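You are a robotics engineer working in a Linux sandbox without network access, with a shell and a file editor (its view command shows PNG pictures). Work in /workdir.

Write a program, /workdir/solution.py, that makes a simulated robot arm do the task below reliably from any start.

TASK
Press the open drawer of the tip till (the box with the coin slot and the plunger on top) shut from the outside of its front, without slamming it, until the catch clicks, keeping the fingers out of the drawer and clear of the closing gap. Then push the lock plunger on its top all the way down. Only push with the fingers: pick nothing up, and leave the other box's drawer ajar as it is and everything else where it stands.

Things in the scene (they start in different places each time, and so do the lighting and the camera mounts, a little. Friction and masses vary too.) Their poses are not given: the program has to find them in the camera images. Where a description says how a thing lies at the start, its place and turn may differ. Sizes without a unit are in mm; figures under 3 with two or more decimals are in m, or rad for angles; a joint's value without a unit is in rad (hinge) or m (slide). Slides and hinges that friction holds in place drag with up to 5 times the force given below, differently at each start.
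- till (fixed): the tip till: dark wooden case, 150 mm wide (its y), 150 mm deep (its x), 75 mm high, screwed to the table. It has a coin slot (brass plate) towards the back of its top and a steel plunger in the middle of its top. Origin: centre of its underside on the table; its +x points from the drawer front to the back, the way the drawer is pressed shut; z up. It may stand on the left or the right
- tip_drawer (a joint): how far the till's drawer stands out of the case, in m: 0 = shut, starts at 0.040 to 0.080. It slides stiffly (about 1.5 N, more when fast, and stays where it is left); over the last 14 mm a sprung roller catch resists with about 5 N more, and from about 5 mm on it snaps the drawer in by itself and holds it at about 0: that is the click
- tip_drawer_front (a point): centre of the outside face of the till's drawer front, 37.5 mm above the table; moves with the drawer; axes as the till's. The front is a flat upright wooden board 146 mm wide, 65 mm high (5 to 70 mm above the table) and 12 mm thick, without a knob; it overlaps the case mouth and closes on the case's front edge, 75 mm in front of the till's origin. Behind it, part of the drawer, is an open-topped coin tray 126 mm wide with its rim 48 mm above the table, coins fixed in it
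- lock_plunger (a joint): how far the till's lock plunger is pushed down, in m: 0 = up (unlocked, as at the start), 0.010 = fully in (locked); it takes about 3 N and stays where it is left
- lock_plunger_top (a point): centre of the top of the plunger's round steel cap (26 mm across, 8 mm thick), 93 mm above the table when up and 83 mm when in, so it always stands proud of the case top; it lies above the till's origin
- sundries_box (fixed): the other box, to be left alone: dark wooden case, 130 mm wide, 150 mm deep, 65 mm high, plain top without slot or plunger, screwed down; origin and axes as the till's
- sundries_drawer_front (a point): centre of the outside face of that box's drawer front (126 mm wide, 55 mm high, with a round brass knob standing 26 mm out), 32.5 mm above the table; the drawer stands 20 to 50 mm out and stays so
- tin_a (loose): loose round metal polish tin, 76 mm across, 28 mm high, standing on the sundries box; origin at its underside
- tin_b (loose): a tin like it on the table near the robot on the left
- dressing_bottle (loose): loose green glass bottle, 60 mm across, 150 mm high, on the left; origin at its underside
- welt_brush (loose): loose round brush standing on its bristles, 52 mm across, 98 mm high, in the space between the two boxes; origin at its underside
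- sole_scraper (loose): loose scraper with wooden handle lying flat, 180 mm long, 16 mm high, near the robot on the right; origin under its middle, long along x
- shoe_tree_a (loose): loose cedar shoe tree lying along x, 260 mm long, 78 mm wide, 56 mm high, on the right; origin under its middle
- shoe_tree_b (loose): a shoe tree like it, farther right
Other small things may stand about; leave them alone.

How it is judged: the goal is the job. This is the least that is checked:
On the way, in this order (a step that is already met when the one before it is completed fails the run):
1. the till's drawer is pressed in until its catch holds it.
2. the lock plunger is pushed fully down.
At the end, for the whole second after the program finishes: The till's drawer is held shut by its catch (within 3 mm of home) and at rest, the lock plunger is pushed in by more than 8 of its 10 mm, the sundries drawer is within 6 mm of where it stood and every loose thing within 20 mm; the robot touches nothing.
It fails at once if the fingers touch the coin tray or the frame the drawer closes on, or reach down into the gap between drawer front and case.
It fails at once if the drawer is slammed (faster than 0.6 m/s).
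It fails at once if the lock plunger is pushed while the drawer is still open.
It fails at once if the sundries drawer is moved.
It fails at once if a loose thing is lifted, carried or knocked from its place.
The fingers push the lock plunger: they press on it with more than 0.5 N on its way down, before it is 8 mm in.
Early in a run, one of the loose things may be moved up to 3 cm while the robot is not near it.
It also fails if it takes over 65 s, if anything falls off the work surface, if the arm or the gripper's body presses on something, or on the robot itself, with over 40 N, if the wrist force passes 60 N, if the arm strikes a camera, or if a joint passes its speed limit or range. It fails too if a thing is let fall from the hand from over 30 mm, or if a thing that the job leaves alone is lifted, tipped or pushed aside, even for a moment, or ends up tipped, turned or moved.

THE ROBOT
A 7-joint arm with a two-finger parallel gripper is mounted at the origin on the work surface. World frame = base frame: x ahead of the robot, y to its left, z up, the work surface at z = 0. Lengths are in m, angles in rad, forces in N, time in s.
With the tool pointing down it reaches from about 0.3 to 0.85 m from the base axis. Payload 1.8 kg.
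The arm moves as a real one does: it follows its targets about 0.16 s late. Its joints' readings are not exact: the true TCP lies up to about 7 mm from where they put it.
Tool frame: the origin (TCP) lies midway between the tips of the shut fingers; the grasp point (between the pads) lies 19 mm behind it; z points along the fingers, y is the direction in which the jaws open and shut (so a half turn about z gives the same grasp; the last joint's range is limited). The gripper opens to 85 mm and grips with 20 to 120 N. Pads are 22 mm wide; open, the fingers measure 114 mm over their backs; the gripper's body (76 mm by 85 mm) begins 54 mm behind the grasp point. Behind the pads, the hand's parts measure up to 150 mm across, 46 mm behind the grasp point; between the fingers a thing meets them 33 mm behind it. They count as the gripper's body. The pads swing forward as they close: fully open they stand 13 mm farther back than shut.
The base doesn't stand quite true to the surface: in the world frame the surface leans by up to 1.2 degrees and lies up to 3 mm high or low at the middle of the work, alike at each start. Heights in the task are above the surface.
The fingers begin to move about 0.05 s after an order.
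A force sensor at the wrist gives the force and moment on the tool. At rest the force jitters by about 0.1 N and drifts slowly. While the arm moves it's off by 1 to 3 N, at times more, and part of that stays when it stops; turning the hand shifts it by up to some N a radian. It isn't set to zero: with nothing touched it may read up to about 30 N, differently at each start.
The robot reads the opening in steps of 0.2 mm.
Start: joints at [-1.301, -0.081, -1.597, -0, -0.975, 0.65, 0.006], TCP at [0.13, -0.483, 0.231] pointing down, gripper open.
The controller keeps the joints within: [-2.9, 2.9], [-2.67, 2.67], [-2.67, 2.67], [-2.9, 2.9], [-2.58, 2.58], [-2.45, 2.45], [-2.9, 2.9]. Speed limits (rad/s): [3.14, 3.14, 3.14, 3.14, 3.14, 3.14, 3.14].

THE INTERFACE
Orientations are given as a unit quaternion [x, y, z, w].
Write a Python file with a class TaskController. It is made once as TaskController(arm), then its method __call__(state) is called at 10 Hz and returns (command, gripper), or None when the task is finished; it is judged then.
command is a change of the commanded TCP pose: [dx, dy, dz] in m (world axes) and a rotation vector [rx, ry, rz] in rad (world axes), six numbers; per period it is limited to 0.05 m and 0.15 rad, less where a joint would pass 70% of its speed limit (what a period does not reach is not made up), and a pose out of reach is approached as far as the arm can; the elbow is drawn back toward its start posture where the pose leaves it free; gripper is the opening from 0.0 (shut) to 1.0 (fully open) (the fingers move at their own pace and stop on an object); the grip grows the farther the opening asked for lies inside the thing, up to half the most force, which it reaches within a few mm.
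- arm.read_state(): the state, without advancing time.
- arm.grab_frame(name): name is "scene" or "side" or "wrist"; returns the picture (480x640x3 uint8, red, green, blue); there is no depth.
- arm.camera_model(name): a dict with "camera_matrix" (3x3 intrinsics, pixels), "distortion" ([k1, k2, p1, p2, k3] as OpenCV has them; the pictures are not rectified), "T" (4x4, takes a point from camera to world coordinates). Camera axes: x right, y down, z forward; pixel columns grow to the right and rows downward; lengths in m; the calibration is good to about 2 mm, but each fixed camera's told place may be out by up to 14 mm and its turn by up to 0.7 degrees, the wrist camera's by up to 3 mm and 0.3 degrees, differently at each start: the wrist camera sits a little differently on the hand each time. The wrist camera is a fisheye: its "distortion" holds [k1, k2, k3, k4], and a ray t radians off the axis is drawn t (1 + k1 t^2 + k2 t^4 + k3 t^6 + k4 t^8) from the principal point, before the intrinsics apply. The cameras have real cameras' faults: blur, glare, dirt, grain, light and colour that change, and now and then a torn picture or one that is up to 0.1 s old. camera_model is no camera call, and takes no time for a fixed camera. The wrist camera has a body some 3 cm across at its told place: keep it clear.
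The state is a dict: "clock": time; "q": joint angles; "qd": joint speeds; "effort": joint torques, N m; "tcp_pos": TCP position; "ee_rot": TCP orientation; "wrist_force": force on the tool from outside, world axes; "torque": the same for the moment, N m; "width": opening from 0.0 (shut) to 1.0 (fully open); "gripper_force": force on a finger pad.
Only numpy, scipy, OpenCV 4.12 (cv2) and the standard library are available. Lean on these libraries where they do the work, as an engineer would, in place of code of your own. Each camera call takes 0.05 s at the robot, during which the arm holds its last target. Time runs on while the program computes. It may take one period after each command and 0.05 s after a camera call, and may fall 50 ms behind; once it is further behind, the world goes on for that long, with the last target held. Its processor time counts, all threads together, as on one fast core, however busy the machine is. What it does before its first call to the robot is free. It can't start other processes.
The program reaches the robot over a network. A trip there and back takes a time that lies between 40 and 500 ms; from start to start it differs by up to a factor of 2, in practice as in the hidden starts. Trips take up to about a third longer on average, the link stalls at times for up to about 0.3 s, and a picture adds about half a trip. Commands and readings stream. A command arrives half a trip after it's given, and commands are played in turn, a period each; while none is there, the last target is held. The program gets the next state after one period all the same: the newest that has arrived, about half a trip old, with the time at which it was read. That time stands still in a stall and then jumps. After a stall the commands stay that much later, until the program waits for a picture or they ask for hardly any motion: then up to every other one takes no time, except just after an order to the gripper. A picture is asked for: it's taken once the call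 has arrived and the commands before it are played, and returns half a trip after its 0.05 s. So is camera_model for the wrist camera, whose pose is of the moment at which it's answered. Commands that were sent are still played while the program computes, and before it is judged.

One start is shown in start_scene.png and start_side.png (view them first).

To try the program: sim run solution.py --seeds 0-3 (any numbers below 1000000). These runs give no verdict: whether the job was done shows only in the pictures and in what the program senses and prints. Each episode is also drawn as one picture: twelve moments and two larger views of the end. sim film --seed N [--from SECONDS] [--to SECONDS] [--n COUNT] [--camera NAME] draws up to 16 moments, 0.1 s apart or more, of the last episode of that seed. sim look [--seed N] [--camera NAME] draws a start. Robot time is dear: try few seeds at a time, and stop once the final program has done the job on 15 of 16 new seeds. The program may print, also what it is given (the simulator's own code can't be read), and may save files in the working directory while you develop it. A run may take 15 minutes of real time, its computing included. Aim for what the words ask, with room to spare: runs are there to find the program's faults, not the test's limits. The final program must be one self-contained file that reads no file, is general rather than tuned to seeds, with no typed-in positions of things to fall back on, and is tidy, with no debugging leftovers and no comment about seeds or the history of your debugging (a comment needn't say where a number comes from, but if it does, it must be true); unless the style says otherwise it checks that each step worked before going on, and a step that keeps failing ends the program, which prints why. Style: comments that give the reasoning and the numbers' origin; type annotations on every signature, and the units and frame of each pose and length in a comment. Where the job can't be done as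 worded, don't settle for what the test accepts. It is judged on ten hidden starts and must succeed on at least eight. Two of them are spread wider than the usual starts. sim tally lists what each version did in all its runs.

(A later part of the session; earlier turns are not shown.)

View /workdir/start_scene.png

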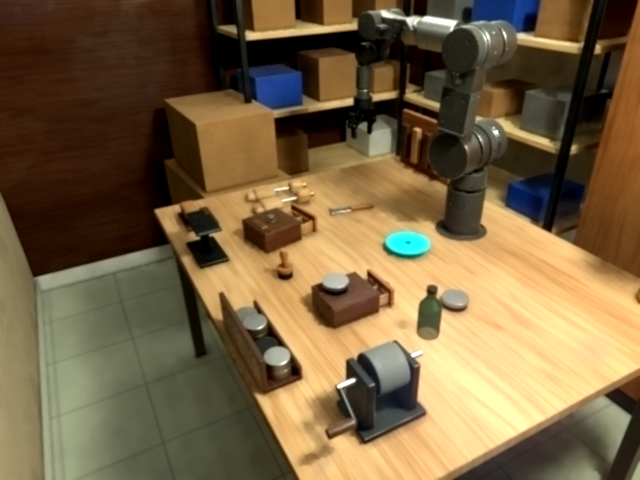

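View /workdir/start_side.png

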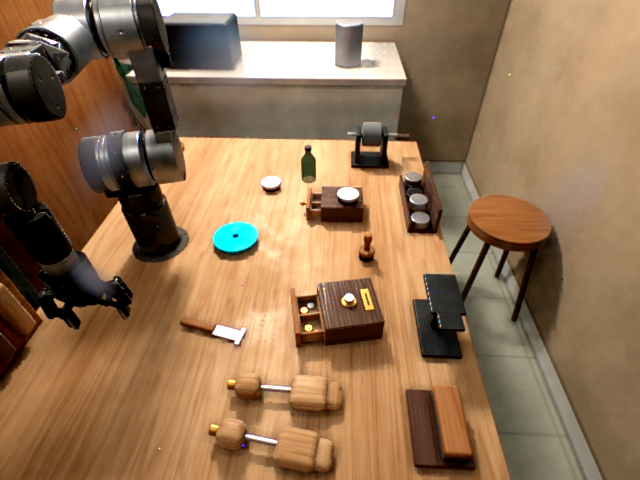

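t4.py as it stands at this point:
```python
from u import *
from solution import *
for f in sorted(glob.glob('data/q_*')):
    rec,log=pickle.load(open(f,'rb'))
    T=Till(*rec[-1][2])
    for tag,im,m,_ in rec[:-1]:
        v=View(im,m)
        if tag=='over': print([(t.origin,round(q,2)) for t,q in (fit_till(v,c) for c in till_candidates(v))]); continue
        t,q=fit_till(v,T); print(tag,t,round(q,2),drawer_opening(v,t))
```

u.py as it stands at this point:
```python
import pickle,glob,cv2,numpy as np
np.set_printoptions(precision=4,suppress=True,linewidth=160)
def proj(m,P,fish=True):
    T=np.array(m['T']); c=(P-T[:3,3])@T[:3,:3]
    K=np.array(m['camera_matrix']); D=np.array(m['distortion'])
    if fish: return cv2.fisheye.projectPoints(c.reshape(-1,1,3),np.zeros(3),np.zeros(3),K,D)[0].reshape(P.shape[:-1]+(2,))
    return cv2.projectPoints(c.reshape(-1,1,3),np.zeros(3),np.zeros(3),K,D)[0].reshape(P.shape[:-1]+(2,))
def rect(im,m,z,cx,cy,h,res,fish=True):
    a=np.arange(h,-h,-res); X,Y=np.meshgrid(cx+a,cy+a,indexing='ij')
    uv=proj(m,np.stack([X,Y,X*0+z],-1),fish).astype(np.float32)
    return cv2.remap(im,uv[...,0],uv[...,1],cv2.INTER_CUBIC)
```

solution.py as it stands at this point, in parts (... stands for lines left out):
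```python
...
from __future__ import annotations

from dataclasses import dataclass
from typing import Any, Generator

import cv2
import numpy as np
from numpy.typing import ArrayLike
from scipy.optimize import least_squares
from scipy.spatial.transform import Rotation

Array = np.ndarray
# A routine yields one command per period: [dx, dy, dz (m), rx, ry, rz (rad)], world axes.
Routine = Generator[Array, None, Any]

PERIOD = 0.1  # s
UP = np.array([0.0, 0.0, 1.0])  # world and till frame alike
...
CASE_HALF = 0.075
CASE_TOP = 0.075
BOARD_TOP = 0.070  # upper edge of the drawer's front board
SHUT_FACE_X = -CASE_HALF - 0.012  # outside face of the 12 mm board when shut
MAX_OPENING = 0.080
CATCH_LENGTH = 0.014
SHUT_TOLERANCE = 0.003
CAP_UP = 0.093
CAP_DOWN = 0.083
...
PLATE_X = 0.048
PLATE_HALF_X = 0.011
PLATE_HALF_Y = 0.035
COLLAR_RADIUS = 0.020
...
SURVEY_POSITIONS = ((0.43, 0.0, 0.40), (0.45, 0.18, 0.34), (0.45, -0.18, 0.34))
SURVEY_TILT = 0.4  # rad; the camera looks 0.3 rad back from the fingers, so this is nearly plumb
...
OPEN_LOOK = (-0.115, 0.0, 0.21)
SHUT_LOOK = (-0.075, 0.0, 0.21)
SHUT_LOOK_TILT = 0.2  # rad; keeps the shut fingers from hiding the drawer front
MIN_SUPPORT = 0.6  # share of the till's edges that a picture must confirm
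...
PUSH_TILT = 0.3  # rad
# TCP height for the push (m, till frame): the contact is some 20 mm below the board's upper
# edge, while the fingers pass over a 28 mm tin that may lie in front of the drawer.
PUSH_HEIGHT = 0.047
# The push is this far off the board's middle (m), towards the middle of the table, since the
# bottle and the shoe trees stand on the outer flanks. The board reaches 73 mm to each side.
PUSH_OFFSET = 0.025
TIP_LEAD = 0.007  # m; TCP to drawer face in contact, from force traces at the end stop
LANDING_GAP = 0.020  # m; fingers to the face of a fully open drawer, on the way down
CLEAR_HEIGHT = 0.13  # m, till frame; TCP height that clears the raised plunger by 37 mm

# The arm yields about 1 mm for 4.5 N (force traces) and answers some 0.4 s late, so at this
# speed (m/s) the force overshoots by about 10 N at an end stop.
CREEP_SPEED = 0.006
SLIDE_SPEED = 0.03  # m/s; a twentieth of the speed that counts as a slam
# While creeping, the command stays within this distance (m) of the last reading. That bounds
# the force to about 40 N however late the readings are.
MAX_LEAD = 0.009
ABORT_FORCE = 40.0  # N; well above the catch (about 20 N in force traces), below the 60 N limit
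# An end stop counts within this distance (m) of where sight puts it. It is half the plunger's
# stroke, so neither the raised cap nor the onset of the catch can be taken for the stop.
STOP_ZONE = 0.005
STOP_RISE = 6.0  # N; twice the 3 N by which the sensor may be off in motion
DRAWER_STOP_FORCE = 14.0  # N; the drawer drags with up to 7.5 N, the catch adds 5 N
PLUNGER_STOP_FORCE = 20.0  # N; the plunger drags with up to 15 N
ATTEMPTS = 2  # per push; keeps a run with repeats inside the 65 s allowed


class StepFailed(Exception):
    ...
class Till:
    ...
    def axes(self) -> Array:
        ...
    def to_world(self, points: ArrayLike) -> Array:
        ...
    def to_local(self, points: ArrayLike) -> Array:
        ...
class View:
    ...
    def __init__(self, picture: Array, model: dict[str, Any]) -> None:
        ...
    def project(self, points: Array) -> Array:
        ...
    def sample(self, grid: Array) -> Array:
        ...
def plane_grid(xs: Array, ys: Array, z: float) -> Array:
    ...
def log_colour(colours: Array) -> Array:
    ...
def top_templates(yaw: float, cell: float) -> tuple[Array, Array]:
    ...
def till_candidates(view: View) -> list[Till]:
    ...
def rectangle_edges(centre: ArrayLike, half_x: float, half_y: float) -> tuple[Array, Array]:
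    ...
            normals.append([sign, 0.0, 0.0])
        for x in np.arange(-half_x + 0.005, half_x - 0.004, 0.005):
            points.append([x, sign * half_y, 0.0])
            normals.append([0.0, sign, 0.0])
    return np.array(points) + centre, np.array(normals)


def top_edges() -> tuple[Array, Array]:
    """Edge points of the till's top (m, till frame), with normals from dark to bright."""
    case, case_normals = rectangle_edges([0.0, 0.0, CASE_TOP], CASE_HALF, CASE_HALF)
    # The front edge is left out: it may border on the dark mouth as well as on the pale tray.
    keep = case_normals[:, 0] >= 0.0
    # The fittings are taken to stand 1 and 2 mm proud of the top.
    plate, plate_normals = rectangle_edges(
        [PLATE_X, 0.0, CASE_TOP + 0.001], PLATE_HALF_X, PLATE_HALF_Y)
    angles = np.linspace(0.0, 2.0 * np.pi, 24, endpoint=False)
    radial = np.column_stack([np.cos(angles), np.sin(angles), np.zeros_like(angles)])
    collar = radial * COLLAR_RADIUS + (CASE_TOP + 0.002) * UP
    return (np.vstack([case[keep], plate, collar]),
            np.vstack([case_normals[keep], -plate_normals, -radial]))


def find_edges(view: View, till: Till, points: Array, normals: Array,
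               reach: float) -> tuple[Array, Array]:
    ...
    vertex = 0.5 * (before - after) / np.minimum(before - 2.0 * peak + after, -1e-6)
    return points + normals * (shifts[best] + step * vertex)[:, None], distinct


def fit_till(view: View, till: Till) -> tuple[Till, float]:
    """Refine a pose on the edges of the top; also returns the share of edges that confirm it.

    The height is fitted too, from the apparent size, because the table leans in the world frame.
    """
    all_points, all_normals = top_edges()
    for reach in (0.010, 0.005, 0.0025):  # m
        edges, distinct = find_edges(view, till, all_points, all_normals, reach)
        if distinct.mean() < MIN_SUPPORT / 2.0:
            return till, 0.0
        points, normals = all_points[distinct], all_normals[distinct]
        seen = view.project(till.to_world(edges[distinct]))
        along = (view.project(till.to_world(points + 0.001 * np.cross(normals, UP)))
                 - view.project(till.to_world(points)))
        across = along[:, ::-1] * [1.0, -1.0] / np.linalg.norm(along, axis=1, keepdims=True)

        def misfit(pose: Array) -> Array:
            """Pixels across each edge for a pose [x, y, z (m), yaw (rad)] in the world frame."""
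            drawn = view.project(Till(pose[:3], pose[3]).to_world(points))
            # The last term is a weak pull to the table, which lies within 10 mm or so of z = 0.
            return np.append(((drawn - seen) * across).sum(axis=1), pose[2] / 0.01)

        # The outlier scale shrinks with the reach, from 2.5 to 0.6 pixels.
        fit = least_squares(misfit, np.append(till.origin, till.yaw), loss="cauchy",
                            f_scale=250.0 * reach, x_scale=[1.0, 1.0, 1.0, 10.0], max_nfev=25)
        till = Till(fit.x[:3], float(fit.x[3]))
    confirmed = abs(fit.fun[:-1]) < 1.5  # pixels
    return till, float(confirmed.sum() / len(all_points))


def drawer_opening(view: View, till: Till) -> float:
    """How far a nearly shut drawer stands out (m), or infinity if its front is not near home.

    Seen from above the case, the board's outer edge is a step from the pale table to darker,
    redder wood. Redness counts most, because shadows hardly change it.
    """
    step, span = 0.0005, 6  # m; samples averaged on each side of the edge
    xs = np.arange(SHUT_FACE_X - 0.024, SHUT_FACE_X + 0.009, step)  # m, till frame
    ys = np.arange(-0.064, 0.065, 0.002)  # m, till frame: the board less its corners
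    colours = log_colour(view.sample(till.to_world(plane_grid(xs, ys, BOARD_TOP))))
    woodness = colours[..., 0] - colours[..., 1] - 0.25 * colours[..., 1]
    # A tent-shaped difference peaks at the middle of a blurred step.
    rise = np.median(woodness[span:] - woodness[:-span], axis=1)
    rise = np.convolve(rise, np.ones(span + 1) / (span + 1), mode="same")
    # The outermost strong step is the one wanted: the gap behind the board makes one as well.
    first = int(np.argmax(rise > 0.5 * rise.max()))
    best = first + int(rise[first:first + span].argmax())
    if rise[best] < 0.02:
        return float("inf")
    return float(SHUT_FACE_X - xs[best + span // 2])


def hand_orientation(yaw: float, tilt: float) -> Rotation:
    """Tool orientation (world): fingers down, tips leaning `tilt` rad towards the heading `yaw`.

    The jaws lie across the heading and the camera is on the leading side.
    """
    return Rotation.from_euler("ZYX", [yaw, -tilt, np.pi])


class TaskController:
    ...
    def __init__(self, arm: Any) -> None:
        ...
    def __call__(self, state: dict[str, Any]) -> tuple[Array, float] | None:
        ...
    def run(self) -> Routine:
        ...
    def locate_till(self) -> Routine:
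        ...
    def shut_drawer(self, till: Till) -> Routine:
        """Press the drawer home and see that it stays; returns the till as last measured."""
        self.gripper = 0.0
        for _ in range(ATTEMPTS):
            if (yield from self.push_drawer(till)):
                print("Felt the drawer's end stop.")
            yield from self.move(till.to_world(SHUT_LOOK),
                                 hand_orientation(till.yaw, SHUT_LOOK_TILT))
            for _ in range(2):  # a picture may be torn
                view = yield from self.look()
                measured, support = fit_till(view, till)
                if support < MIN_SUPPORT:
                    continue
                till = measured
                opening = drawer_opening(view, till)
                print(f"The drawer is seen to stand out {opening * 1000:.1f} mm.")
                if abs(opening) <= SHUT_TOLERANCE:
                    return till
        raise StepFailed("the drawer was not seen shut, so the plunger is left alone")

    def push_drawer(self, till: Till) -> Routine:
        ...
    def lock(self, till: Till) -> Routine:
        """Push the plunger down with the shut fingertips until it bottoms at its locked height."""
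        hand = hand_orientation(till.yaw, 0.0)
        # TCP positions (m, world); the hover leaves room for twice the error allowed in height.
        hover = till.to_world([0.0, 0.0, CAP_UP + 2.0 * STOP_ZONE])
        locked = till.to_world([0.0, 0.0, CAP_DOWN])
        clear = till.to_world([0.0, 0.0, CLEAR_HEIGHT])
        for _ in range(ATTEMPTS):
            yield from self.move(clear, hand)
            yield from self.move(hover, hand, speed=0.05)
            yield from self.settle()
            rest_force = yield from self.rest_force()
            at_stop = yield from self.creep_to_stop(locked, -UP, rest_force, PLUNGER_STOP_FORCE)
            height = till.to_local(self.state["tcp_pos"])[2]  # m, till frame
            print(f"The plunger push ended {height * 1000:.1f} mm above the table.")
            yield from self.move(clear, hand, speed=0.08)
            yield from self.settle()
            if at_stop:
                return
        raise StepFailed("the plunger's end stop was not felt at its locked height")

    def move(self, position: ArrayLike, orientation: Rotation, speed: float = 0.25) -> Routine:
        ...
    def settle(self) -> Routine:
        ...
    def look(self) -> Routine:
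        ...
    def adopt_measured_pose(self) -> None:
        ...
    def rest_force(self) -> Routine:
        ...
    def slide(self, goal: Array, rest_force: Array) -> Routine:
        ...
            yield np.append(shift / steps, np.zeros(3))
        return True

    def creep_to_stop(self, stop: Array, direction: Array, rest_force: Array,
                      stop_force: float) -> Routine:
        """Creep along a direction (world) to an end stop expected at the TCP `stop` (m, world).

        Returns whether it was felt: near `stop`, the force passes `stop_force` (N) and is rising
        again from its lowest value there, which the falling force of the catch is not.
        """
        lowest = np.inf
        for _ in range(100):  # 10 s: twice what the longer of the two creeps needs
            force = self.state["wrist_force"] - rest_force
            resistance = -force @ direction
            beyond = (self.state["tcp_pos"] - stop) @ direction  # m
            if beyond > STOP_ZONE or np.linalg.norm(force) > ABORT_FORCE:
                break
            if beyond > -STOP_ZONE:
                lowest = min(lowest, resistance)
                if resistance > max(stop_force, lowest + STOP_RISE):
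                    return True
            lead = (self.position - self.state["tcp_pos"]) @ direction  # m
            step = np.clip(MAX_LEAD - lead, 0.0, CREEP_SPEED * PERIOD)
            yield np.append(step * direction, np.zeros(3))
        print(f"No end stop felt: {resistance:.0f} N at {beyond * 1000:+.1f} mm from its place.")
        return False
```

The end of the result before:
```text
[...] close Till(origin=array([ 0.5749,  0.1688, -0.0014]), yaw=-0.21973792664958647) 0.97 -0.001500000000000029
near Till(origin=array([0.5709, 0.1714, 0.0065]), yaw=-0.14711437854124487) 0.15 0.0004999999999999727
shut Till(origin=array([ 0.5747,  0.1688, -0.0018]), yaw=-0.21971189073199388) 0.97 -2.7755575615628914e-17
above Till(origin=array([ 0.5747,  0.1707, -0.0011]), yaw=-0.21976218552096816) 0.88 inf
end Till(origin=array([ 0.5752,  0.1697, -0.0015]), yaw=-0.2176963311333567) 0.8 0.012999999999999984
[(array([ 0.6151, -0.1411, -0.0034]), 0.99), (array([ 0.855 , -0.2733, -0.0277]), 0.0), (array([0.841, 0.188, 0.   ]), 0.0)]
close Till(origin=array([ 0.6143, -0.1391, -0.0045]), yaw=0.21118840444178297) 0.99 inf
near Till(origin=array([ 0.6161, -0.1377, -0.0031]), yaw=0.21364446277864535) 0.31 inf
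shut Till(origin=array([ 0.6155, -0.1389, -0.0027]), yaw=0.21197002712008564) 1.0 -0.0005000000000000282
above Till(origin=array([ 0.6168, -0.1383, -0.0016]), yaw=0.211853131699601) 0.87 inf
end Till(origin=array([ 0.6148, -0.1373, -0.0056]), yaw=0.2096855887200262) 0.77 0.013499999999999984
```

```bash
cd /workdir; python3 - <<'E'
s=open('solution.py').read()
def rep(a,b):
    global s
    assert s.count(a)==1,a
    s=s.replace(a,b)
rep('''            # The last term is a weak pull to the table, which lies within 10 mm or so of z = 0.
            return np.append(((drawn - seen) * across).sum(axis=1), pose[2] / 0.01)
''','''            return ((drawn - seen) * across).sum(axis=1)
''')
rep('''loss="cauchy",
                            f_scale=250.0 * reach, x_scale=[1.0, 1.0, 1.0, 10.0], max_nfev=25)
''','''loss="cauchy",
                            f_scale=250.0 * reach, x_scale=[1.0, 1.0, 1.0, 10.0], max_nfev=25,
                            bounds=(-limits, limits))
''')
rep('''    confirmed = abs(fit.fun[:-1]) < 1.5  # pixels
    return till, float(confirmed.sum() / len(all_points))
''','''    confirmed = distinct.copy()
    confirmed[distinct] = abs(fit.fun) < 1.5  # pixels
    on_fittings = all_points[:, 2] > CASE_TOP
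    return till, float(min(confirmed[on_fittings].mean(), confirmed[~on_fittings].mean()))
''')
rep('''    The height is fitted too, from the apparent size, because the table leans in the world frame.
    """
    all_points, all_normals = top_edges()
''','''    The share is the lower of the case's and the fittings', so a plain box does not pass. The
    height is fitted too, from the apparent size, because the table leans in the world frame.
    """
    all_points, all_normals = top_edges()
    # Lean, table height and arm error together keep the origin within 20 mm of z = 0.
    limits = np.array([np.inf, np.inf, 0.02, np.inf])
''')
rep('''    ys = np.arange(-0.064, 0.065, 0.002)  # m, till frame: the board less its corners
''','''    ys = np.linspace(-0.070, 0.070, 71)  # m, till frame: the board less its corners
''')
rep('''    # A tent-shaped difference peaks at the middle of a blurred step.
    rise = np.median(woodness[span:] - woodness[:-span], axis=1)
    rise = np.convolve(rise, np.ones(span + 1) / (span + 1), mode="same")
''','''    # Smoothed, the difference peaks at the middle of a blurred step.
    rise = cv2.blur(woodness[span:] - woodness[:-span], (1, span + 1))
    # The step must also show at both ends, beside the tray, where no tray wall can mimic it.
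    bands = (ys < -0.059, abs(ys) < 0.059, ys > 0.059)
    rise = np.min([np.median(rise[:, band], axis=1) for band in bands], axis=0)
''')
open('solution.py','w').write(s)
E
python3 t4.py; cat solution.py devtail.py > dev.py; sim run dev.py --seeds 4; sim run dev.py --seeds 27-29
```

```text
[(array([ 0.577 ,  0.1694, -0.0065]), 0.67), (array([ 0.6214, -0.1445, -0.02  ]), 0.07), (array([0.8352, 0.186 , 0.0097]), 0.0)]
close Till(origin=array([ 0.5749,  0.1688, -0.0015]), yaw=-0.21977607535197044) 0.94 inf
near Till(origin=array([0.5709, 0.1714, 0.0067]), yaw=-0.14840388563266863) 0.13 0.0009999999999999731
shut Till(origin=array([ 0.5747,  0.1688, -0.0018]), yaw=-0.2197156159448617) 0.93 -0.0005000000000000282
above Till(origin=array([ 0.5747,  0.1707, -0.0011]), yaw=-0.2197611649762135) 0.8 inf
end Till(origin=array([ 0.5752,  0.1697, -0.0016]), yaw=-0.21773767480409015) 0.67 0.02149999999999999
[(array([ 0.6151, -0.1411, -0.0035]), 0.99), (array([ 0.8485, -0.2694, -0.02  ]), 0.0), (array([0.841, 0.188, 0.   ]), 0.0)]
close Till(origin=array([ 0.6143, -0.1391, -0.0045]), yaw=0.21117698146607045) 0.96 inf
near Till(origin=array([ 0.6161, -0.1377, -0.0031]), yaw=0.21362129252249146) 0.21 inf
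shut Till(origin=array([ 0.6155, -0.1389, -0.0027]), yaw=0.21197235702837153) 1.0 -0.0005000000000000282
above Till(origin=array([ 0.6168, -0.1383, -0.0016]), yaw=0.21185414207027795) 0.84 inf
end Till(origin=array([ 0.6148, -0.1373, -0.0056]), yaw=0.20968218228453175) 0.62 0.012999999999999984
seed 4: ran (29.57 s, 0.17 s of it while the program computed)
  peaks (forces smoothed over 0.04 s; joint_speed as a share of its limit): {'wrist_N': 27.18, 'joint_speed': 0.22}
  printed:
    Till at [ 0.592  0.297 -0.003] m, yaw -0.22 rad.
      stop at -2.6 mm
    Felt the drawer's end stop.
    The drawer is seen to stand out 0.5 mm.
      stop at 0.9 mm
    The plunger push ended 82.1 mm above the table.
    Done: the drawer is shut and the plunger is down.
      supports [(0, 0.67), (0, 0.14), (0, 0.04), (1, 0.98), (2, 1.0)]
seed 4 drawn, picture: /workdir/pics/film_4_4.png
1 run
seed 27: ran (33.26 s, 0.38 s of it while the program computed)
  peaks (forces smoothed over 0.04 s; joint_speed as a share of its limit): {'wrist_N': 25.23, 'joint_speed': 0.28}
  printed:
    Till at [ 0.573 -0.253 -0.005] m, yaw -0.10 rad.
      stop at -0.4 mm
    Felt the drawer's end stop.
    The drawer is seen to stand out 2.0 mm.
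      stop at 0.2 mm
    The plunger push ended 82.8 mm above the table.
    Done: the drawer is shut and the plunger is down.
      supports [(0, 0.18), (0, 0.0), (0, 0.0), (1, 0.0), (1, 0.0), (1, 0.0), (2, 1.0), (2, 0.0), (2, 0.0), (3, 0.93), (4, 0.98)]
seed 28: ran (29.14 s, 0.11 s of it while the program computed)
  peaks (forces smoothed over 0.04 s; joint_speed as a share of its limit): {'wrist_N': 27.76, 'joint_speed': 0.24}
  printed:
    Till at [0.551 0.269 0.001] m, yaw -0.25 rad.
      stop at -3.9 mm
    Felt the drawer's end stop.
    The drawer is seen to stand out -0.0 mm.
      stop at 2.6 mm
    The plunger push ended 80.4 mm above the table.
    Done: the drawer is shut and the plunger is down.
      supports [(0, 0.67), (0, 0.0), (0, 0.0), (1, 0.94), (2, 0.94)]
seed 29: ran (29.67 s, 0.16 s of it while the program computed)
  peaks (forces smoothed over 0.04 s; joint_speed as a share of its limit): {'wrist_N': 26.36, 'joint_speed': 0.26}
  printed:
    Till at [ 0.613  0.22  -0.001] m, yaw -0.13 rad.
      stop at -0.1 mm
    Felt the drawer's end stop.
    The drawer is seen to stand out 16.0 mm.
    The drawer is seen to stand out 2.0 mm.
      stop at 3.2 mm
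    The plunger push ended 79.8 mm above the table.
    Done: the drawer is shut and the plunger is down.
      supports [(0, 0.25), (0, 0.67), (0, 0.23), (1, 0.92), (2, 0.98), (3, 0.97)]
seed 27 drawn, picture: /workdir/pics/film_7_27.png
seed 28 drawn, picture: /workdir/pics/film_7_28.png
seed 29 drawn, picture: /workdir/pics/film_7_29.png
3 run
```

```bash
cd /workdir; cat > t5.py <<'E'
from u import *
import sys
I=[]
for f in sorted(glob.glob('data/r_*'))[int(sys.argv[1]):]:
    rec,log,fits=pickle.load(open(f,'rb')); print(f,len(rec),[(k,o.round(4),round(y,3)) for k,o,y,q in fits if q>0.6])
    I+=[r[0][...,::-1] for r in rec]
while len(I)%4: I.append(I[0]*0)
m=np.vstack([np.hstack(I[k:k+4]) for k in range(0,len(I),4)])
cv2.imwrite('m.png',cv2.resize(m,None,fx=.75,fy=.75,interpolation=cv2.INTER_AREA))
E
python3 t5.py 0
```

View /workdir/m.png

View /workdir/pics/film_7_28.png

```text
data/r_1799225964.94_6042.pkl 3 [(0, array([ 0.5931,  0.2977, -0.0072]), -0.227), (1, array([ 0.5919,  0.2971, -0.0026]), -0.221), (2, array([ 0.5919,  0.2968, -0.0024]), -0.222)]
data/r_1799226006.04_6769.pkl 5 [(2, array([ 0.5729, -0.2538, -0.0034]), -0.104), (3, array([ 0.573 , -0.2526, -0.0048]), -0.104), (4, array([ 0.5746, -0.2527, -0.0034]), -0.101)]
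data/r_1799226006.99_6772.pkl 4 [(0, array([ 0.6134,  0.2207, -0.0057]), -0.134), (1, array([ 0.6125,  0.2196, -0.0012]), -0.128), (2, array([0.6127, 0.2194, 0.    ]), -0.129), (3, array([ 0.612 ,  0.2195, -0.0004]), -0.128)]
data/r_1799226008.44_6768.pkl 3 [(0, array([ 0.5543,  0.2711, -0.0055]), -0.256), (1, array([0.551 , 0.269 , 0.0009]), -0.251), (2, array([ 0.5511,  0.2688, -0.    ]), -0.25)]
```

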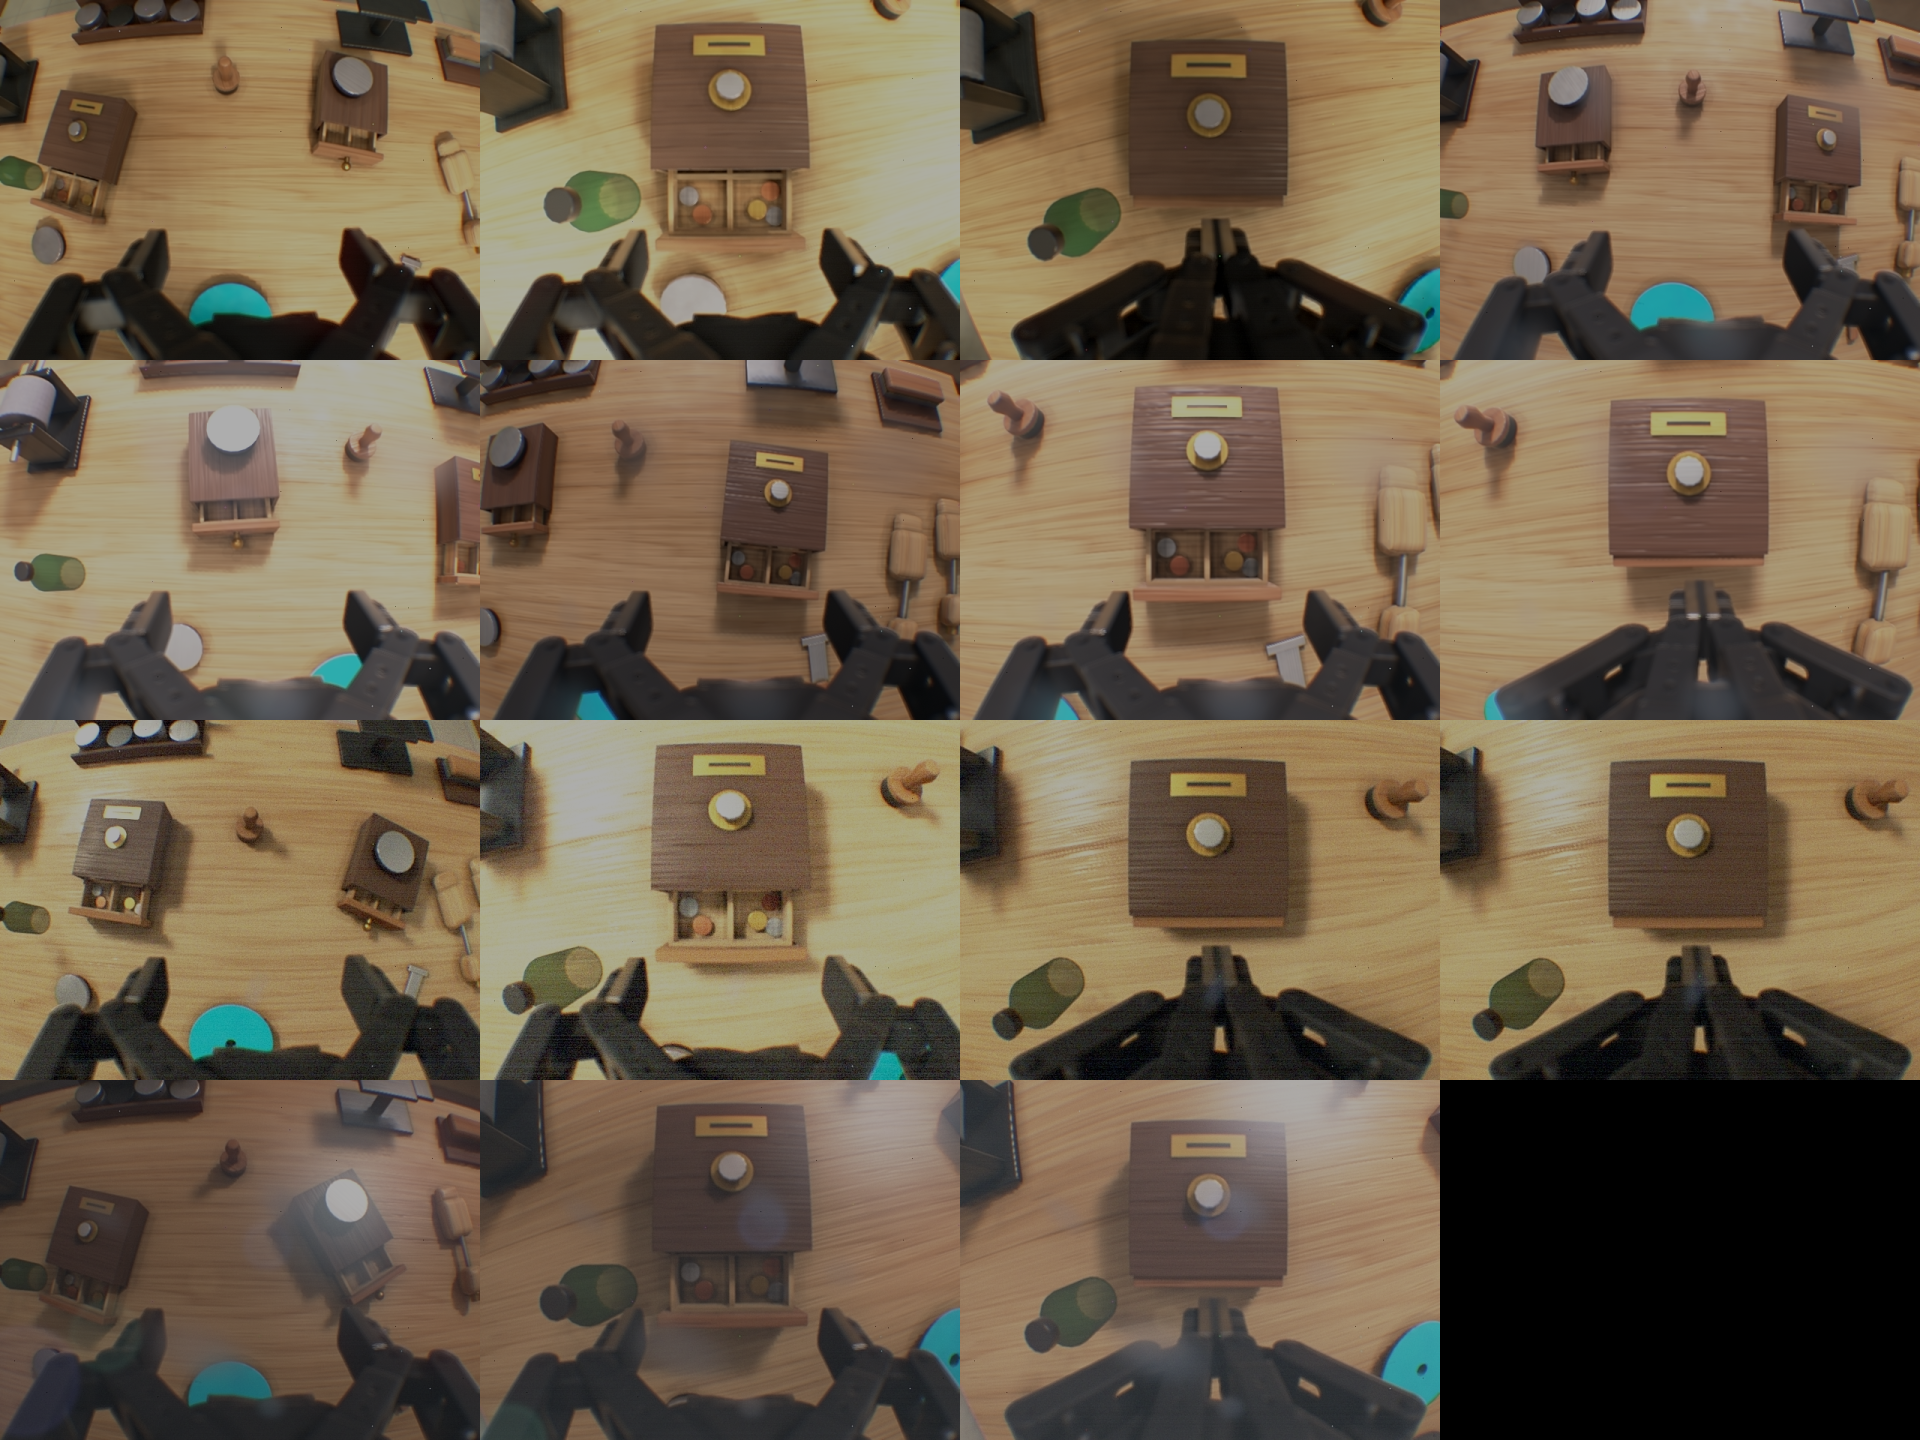

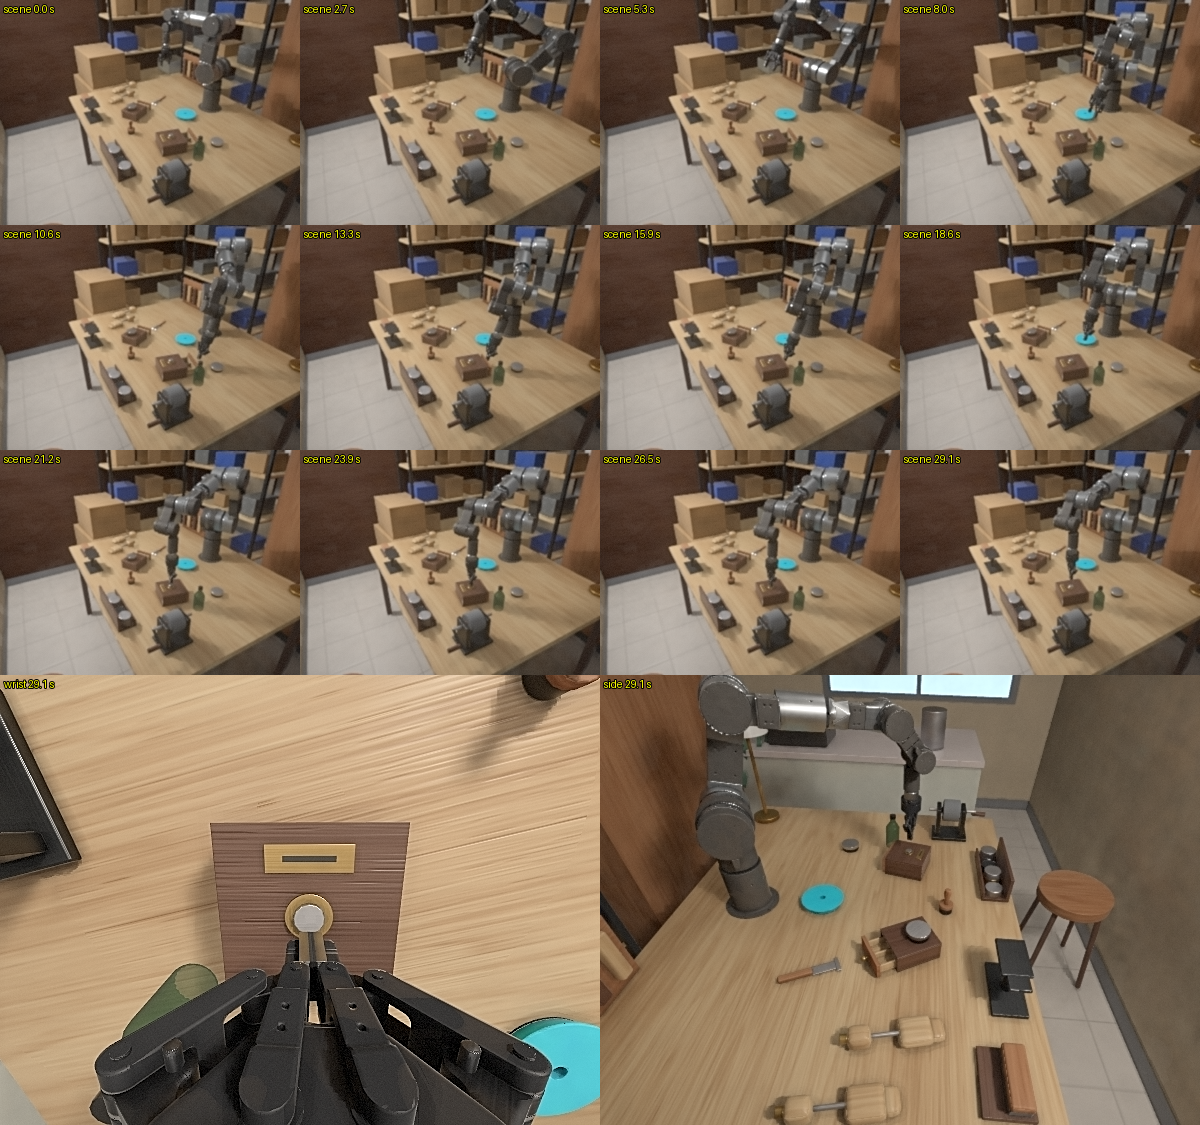

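```bash
cd /workdir; python3 - <<'E'
s=open('solution.py').read()
def rep(a,b):
    global s
    assert s.count(a)==1,a
    s=s.replace(a,b)
def between(a,b,new):
    global s
    i=s.index(a); j=s.index(b,i); s=s[:i]+new+s[j:]
rep('''def top_edges() -> tuple[Array, Array]:
    """Edge points of the till's top (m, till frame), with normals from dark to bright."""
''','''def till_edges(eye: Array) -> tuple[Array, Array]:
    """Edge points of the till as seen from `eye` (m, till frame), with normals dark to bright."""
''')
rep('''    # The front edge is left out:''','''    # Where a side of the case faces the camera, the outline runs along the foot of that side.
    case[((eye - case) * case_normals).sum(axis=1) > 0.0, 2] = 0.0
    # The front edge is left out:''')
rep("all_points, all_normals = top_edges()","all_points, all_normals = till_edges(till.to_local(view.pose[:3, 3]))")
rep("Refine a pose on the edges of the top; also","Refine a pose on the till's edges; also")
between("    Seen from above the case, the board's outer","def hand_orientation",'''    Seen from above the case, the board's outer edge is a sharp change of colour. It may be either
    way round, since the table before it may lie in shadow.
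    """
    step = 0.0005  # m
    xs = np.arange(SHUT_FACE_X - 0.030, SHUT_FACE_X + 0.008, step)  # m, till frame
    ys = np.linspace(-0.070, 0.070, 141)  # m, till frame: the board less its corners
    colours = log_colour(view.sample(till.to_world(plane_grid(xs, ys, BOARD_TOP))))
    # The edge must also show at both ends, beside the tray, where no tray wall can mimic it.
    bands = (ys < -0.059, abs(ys) < 0.059, ys > 0.059)
    profiles = np.array([np.median(colours[:, band], axis=1) for band in bands])
    # The slope over 1 mm less that over 3 mm keeps sharp edges and drops soft shadow borders.
    sharp, soft = (gaussian_filter1d(profiles, width / step, axis=1, order=1, mode="nearest")
                   for width in (0.001, 0.003))
    strength = (np.linalg.norm(sharp, axis=2) - np.linalg.norm(soft, axis=2)).min(axis=0)
    if strength.max() < 0.002:  # log colour per sample; grain stays below this
        return float("inf")
    return float(SHUT_FACE_X - xs[strength.argmax()])


''')
rep("from scipy.optimize","from scipy.ndimage import gaussian_filter1d\nfrom scipy.optimize")
rep("TIP_LEAD = 0.007","TIP_LEAD = 0.009")
between("# An end stop counts within","STOP_RISE",'''# An end stop may come this much (m) sooner than sight puts it. The raised cap, 10 mm before its
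# stop, and the onset of the catch, 14 mm before, are too far off to be taken for one.
STOP_ZONE = 0.006
MAX_OVERRUN = 0.008  # m; it may come this much later: the till's top is 8 mm below the locked cap
''')
rep("STOP_RISE = 6.0  # N; twice","FORCE_CHANGE = 6.0  # N, the least that counts; twice")
between('        Returns whether it was felt:','            lead = ','''        Returns whether it was felt: a force above `stop_force` (N) that is rising again from its
        lowest value. That is watched for near `stop`, or sooner if the force falls away, which
        is the click of the catch.
        """
        highest, lowest, watching = -np.inf, np.inf, False  # N along the push
        for _ in range(100):  # 10 s: about twice what the longer of the two creeps needs
            force = self.state["wrist_force"] - rest_force
            resistance = -force @ direction
            beyond = (self.state["tcp_pos"] - stop) @ direction  # m
            if beyond > MAX_OVERRUN or np.linalg.norm(force) > ABORT_FORCE:
                break
            highest = max(highest, resistance)
            watching = watching or beyond > -STOP_ZONE or resistance < highest - FORCE_CHANGE
            if watching:
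                lowest = min(lowest, resistance)
                if resistance > max(stop_force, lowest + FORCE_CHANGE):
                    return True
''')
rep('''            if (yield from self.push_drawer(till)):
                print("Felt the drawer's end stop.")
''','''            at_stop = yield from self.push_drawer(till)
''')
rep("if abs(opening) <= SHUT_TOLERANCE:","if at_stop and abs(opening) <= SHUT_TOLERANCE:")
rep("was not seen shut, so","was not both felt and seen to be shut, so")
rep('''        raise StepFailed("the drawer was not both felt and seen to be shut, so the plunger is left alone")''','''        raise StepFailed("the drawer was not both felt and seen shut; the plunger is left alone")''')
rep("the hover leaves room for twice the error allowed in height.","the hover leaves twice the height error allowed for.")
open('solution.py','w').write(s)
E
cat > t6.py <<'E'
from u import *
import solution,sys
from solution import *
src=open('solution.py').read().replace("    if strength.max() < 0.002","    print('     str %.4f, far %.4f'%(strength.max(),strength[abs(xs-SHUT_FACE_X)>0.004].max()),end=' ')\n    if strength.max() < 0.002")
exec(src)
for f in sorted(glob.glob('data/r_*'))[int(sys.argv[1]):]:
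    rec,log,fits=pickle.load(open(f,'rb')); T=Till(fits[-1][1],fits[-1][2]); print(f,T)
    for k,(im,m) in enumerate(rec):
        v=View(im,m)
        if m['T'][2,3]>0.45: print('   ',[((t.origin-T.origin).round(3).tolist(),round(q,2)) for t,q in (fit_till(v,c) for c in till_candidates(v))]); continue
        t,q=fit_till(v,T); print(round(q,2),round(drawer_opening(v,t)*1e3,1))
E
python3 t6.py 0; python3 t4.py | grep -v -e above -e near -e end
python3 - <<'E'
import pickle,glob,numpy as np
for f in sorted(glob.glob('/workdir/data/r_*')):
    rec,log,fits=pickle.load(open(f,'rb')); o=[]
    for s in log:
        if s['tag']!='':
            stop,d,f0=s['tag']; o.append('%.0f:%.0f'%((s['tcp_pos']-stop)@d*1e3,-(s['wrist_force']-f0)@d))
    print(' '.join(o)); print(np.array([s['q'] for s in log]).min(0).round(2),np.array([s['q'] for s in log]).max(0).round(2))
E
```

```text
data/r_1799225964.94_6042.pkl Till(origin=array([ 0.5919,  0.2968, -0.0024]), yaw=-0.22162289036818159)
    [([0.0, -0.0, -0.003], 0.98), ([0.183, -0.79, 0.002], 0.0), ([0.08, -0.503, -0.018], 0.12)]
     str 0.0138, far 0.0128 0.98 2.0
     str 0.0164, far 0.0164 0.99 -7.0
data/r_1799226006.04_6769.pkl Till(origin=array([ 0.5746, -0.2527, -0.0034]), yaw=-0.10120411550448398)
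    [([-0.038, 0.026, 0.009], 0.0), ([0.08, 0.447, 0.003], 0.0), ([0.119, 0.765, 0.003], 0.0)]
    [([0.248, 0.411, 0.003], 0.0), ([-0.262, 0.282, 0.003], 0.0), ([0.119, 0.787, -0.008], 0.0)]
    [([-0.002, -0.001, 0.0], 1.0), ([-0.254, -0.062, 0.022], 0.0), ([0.266, 0.429, 0.003], 0.0)]
     str 0.0065, far 0.0065 0.93 16.0
     str 0.0499, far 0.0499 0.98 -7.5
data/r_1799226006.99_6772.pkl Till(origin=array([ 0.612 ,  0.2195, -0.0004]), yaw=-0.12793429096078285)
    [([-0.033, -0.495, -0.02], 0.25), ([-0.004, -0.005, 0.006], 0.61), ([0.079, 0.298, -0.02], 0.0)]
     str 0.0068, far 0.0068 0.92 19.5
     str 0.0515, far 0.0101 0.98 -0.5
     str 0.0491, far 0.0109 0.97 -0.0
data/r_1799226008.44_6768.pkl Till(origin=array([ 0.5511,  0.2688, -0.    ]), yaw=-0.2504243337300086)
    [([0.002, 0.0, -0.002], 0.96), ([0.296, -0.081, 0.0], 0.0), ([0.023, -0.693, 0.0], 0.0)]
     str 0.0068, far 0.0068 0.94 -7.5
     str 0.0361, far 0.0361 0.94 -7.0
[(array([0.5709, 0.1627, 0.0067]), 0.61), (array([ 0.6216, -0.1447, -0.02  ]), 0.0), (array([0.8258, 0.1793, 0.02  ]), 0.0)]
close Till(origin=array([ 0.5749,  0.1688, -0.0015]), yaw=-0.21977607535197044) 0.94 -0.005500000000000033
shut Till(origin=array([ 0.5747,  0.1688, -0.0018]), yaw=-0.2197156159448617) 0.93 -0.0005000000000000282
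[(array([ 0.6149, -0.1409, -0.0031]), 0.99), (array([ 0.8496, -0.27  , -0.02  ]), 0.0), (array([0.841, 0.188, 0.   ]), 0.0)]
close Till(origin=array([ 0.6143, -0.1391, -0.0045]), yaw=0.21117698146607045) 0.96 -0.003500000000000031
shut Till(origin=array([ 0.6155, -0.1389, -0.0027]), yaw=0.21197235702837153) 1.0 -2.7755575615628914e-17
-28:5 -26:5 -22:5 -20:4 -20:5 -19:5 -18:4 -18:4 -17:6 -17:7 -17:8 -17:10 -17:10 -16:12 -16:13 -16:15 -16:16 -16:18 -16:19 -16:21 -15:19 -13:13 -12:14 -11:12 -10:10 -9:9 -8:8 -8:8 -7:7 -6:4 -5:5 -5:5 -4:5 -3:3 -3:6 -3:9 -3:11 -3:13 -20:-0 -20:-0 -20:-0 -20:-0 -20:0 -19:-0 -18:-0 -18:0 -17:-0 -17:-0 -16:-0 -15:-0 -15:-0 -14:-0 -14:-0 -13:-0 -12:-0 -12:-0 -11:-0 -11:-0 -10:-0 -9:2 -9:3 -9:4 -8:3 -7:3 -6:3 -6:3 -5:3 -5:3 -4:3 -3:3 -3:3 -2:3 -1:3 -1:3 -0:3 0:3 1:3 1:7 1:9 1:11 1:13 1:15 1:18 1:19
[-1.3  -0.76 -2.01 -0.31 -1.22  0.28 -0.15] [ 0.91  0.47 -1.27  0.11 -0.72  0.69  1.26]
-30:4 -27:4 -24:4 -21:4 -20:4 -19:4 -19:4 -18:4 -17:4 -17:4 -16:4 -15:5 -15:5 -15:7 -15:8 -15:9 -14:10 -14:11 -14:13 -14:14 -14:16 -14:17 -14:19 -14:20 -13:19 -11:14 -10:13 -9:11 -8:9 -7:9 -6:8 -5:7 -4:6 -3:5 -2:4 -2:4 -1:5 -1:7 -1:9 -1:11 -0:14 -20:-0 -20:0 -20:-0 -20:0 -20:0 -19:-0 -18:-0 -18:-0 -17:-0 -16:-0 -16:-0 -15:0 -14:-0 -14:0 -13:-0 -13:0 -12:0 -12:-0 -11:-0 -10:-0 -10:0 -10:4 -10:7 -10:10 -10:10 -9:10 -8:10 -8:10 -7:10 -7:11 -6:10 -5:10 -5:10 -4:10 -4:10 -3:10 -2:10 -2:10 -1:10 -1:10 0:10 0:15 0:15 0:17
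[-1.3  -0.76 -2.29 -0.22 -1.22  0.14 -0.62] [ 0.58  0.38 -1.38  0.21 -0.74  0.65  0.56]
-28:2 -25:2 -22:3 -20:2 -19:2 -19:2 -18:2 -18:2 -17:2 -16:2 -16:2 -15:2 -15:4 -15:5 -14:7 -14:9 -14:10 -14:10 -13:12 -13:13 -13:15 -13:17 -13:18 -12:16 -10:11 -10:11 -8:10 -8:8 -7:7 -6:6 -5:4 -4:4 -3:2 -2:3 -1:2 -0:3 -0:6 -0:8 -0:11 -0:13 -20:-0 -20:-0 -20:0 -20:0 -20:0 -19:0 -18:0 -18:1 -17:0 -16:0 -16:0 -15:0 -15:0 -14:0 -13:0 -13:0 -12:0 -12:0 -11:0 -10:0 -10:0 -9:0 -9:0 -8:0 -8:0 -7:2 -7:4 -7:8 -7:8 -6:8 -6:8 -5:8 -4:8 -4:8 -3:8 -3:8 -2:8 -1:8 -1:8 -0:8 1:8 1:9 2:8 2:8 3:8 3:9 3:13 3:15 3:17 3:19
[-1.3  -0.76 -2.17 -0.26 -1.22  0.2  -0.15] [ 0.7   0.44 -1.3   0.11 -0.72  0.68  0.94]
-29:3 -26:4 -23:3 -20:3 -19:3 -19:4 -19:5 -18:6 -18:8 -18:10 -18:10 -17:11 -17:13 -17:14 -17:16 -17:18 -17:19 -16:17 -15:14 -14:13 -12:10 -12:11 -11:8 -10:7 -9:7 -8:6 -8:5 -7:4 -6:3 -5:3 -4:2 -4:5 -4:9 -4:12 -20:-0 -20:0 -20:0 -20:-0 -20:0 -19:0 -18:0 -18:-0 -17:-0 -17:0 -16:0 -15:0 -15:0 -14:0 -14:-0 -13:-0 -13:0 -12:0 -11:0 -11:0 -10:0 -10:0 -9:0 -8:0 -8:1 -8:3 -8:6 -7:7 -6:6 -6:7 -5:7 -5:6 -4:7 -3:7 -3:6 -2:7 -2:7 -1:6 -0:7 0:6 1:6 1:6 2:6 2:9 2:9 3:12 3:15 3:17 3:19
[-1.3  -0.76 -2.12 -0.31 -1.22  0.27 -0.15] [ 0.96  0.34 -1.42  0.11 -0.76  0.65  1.34]
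```

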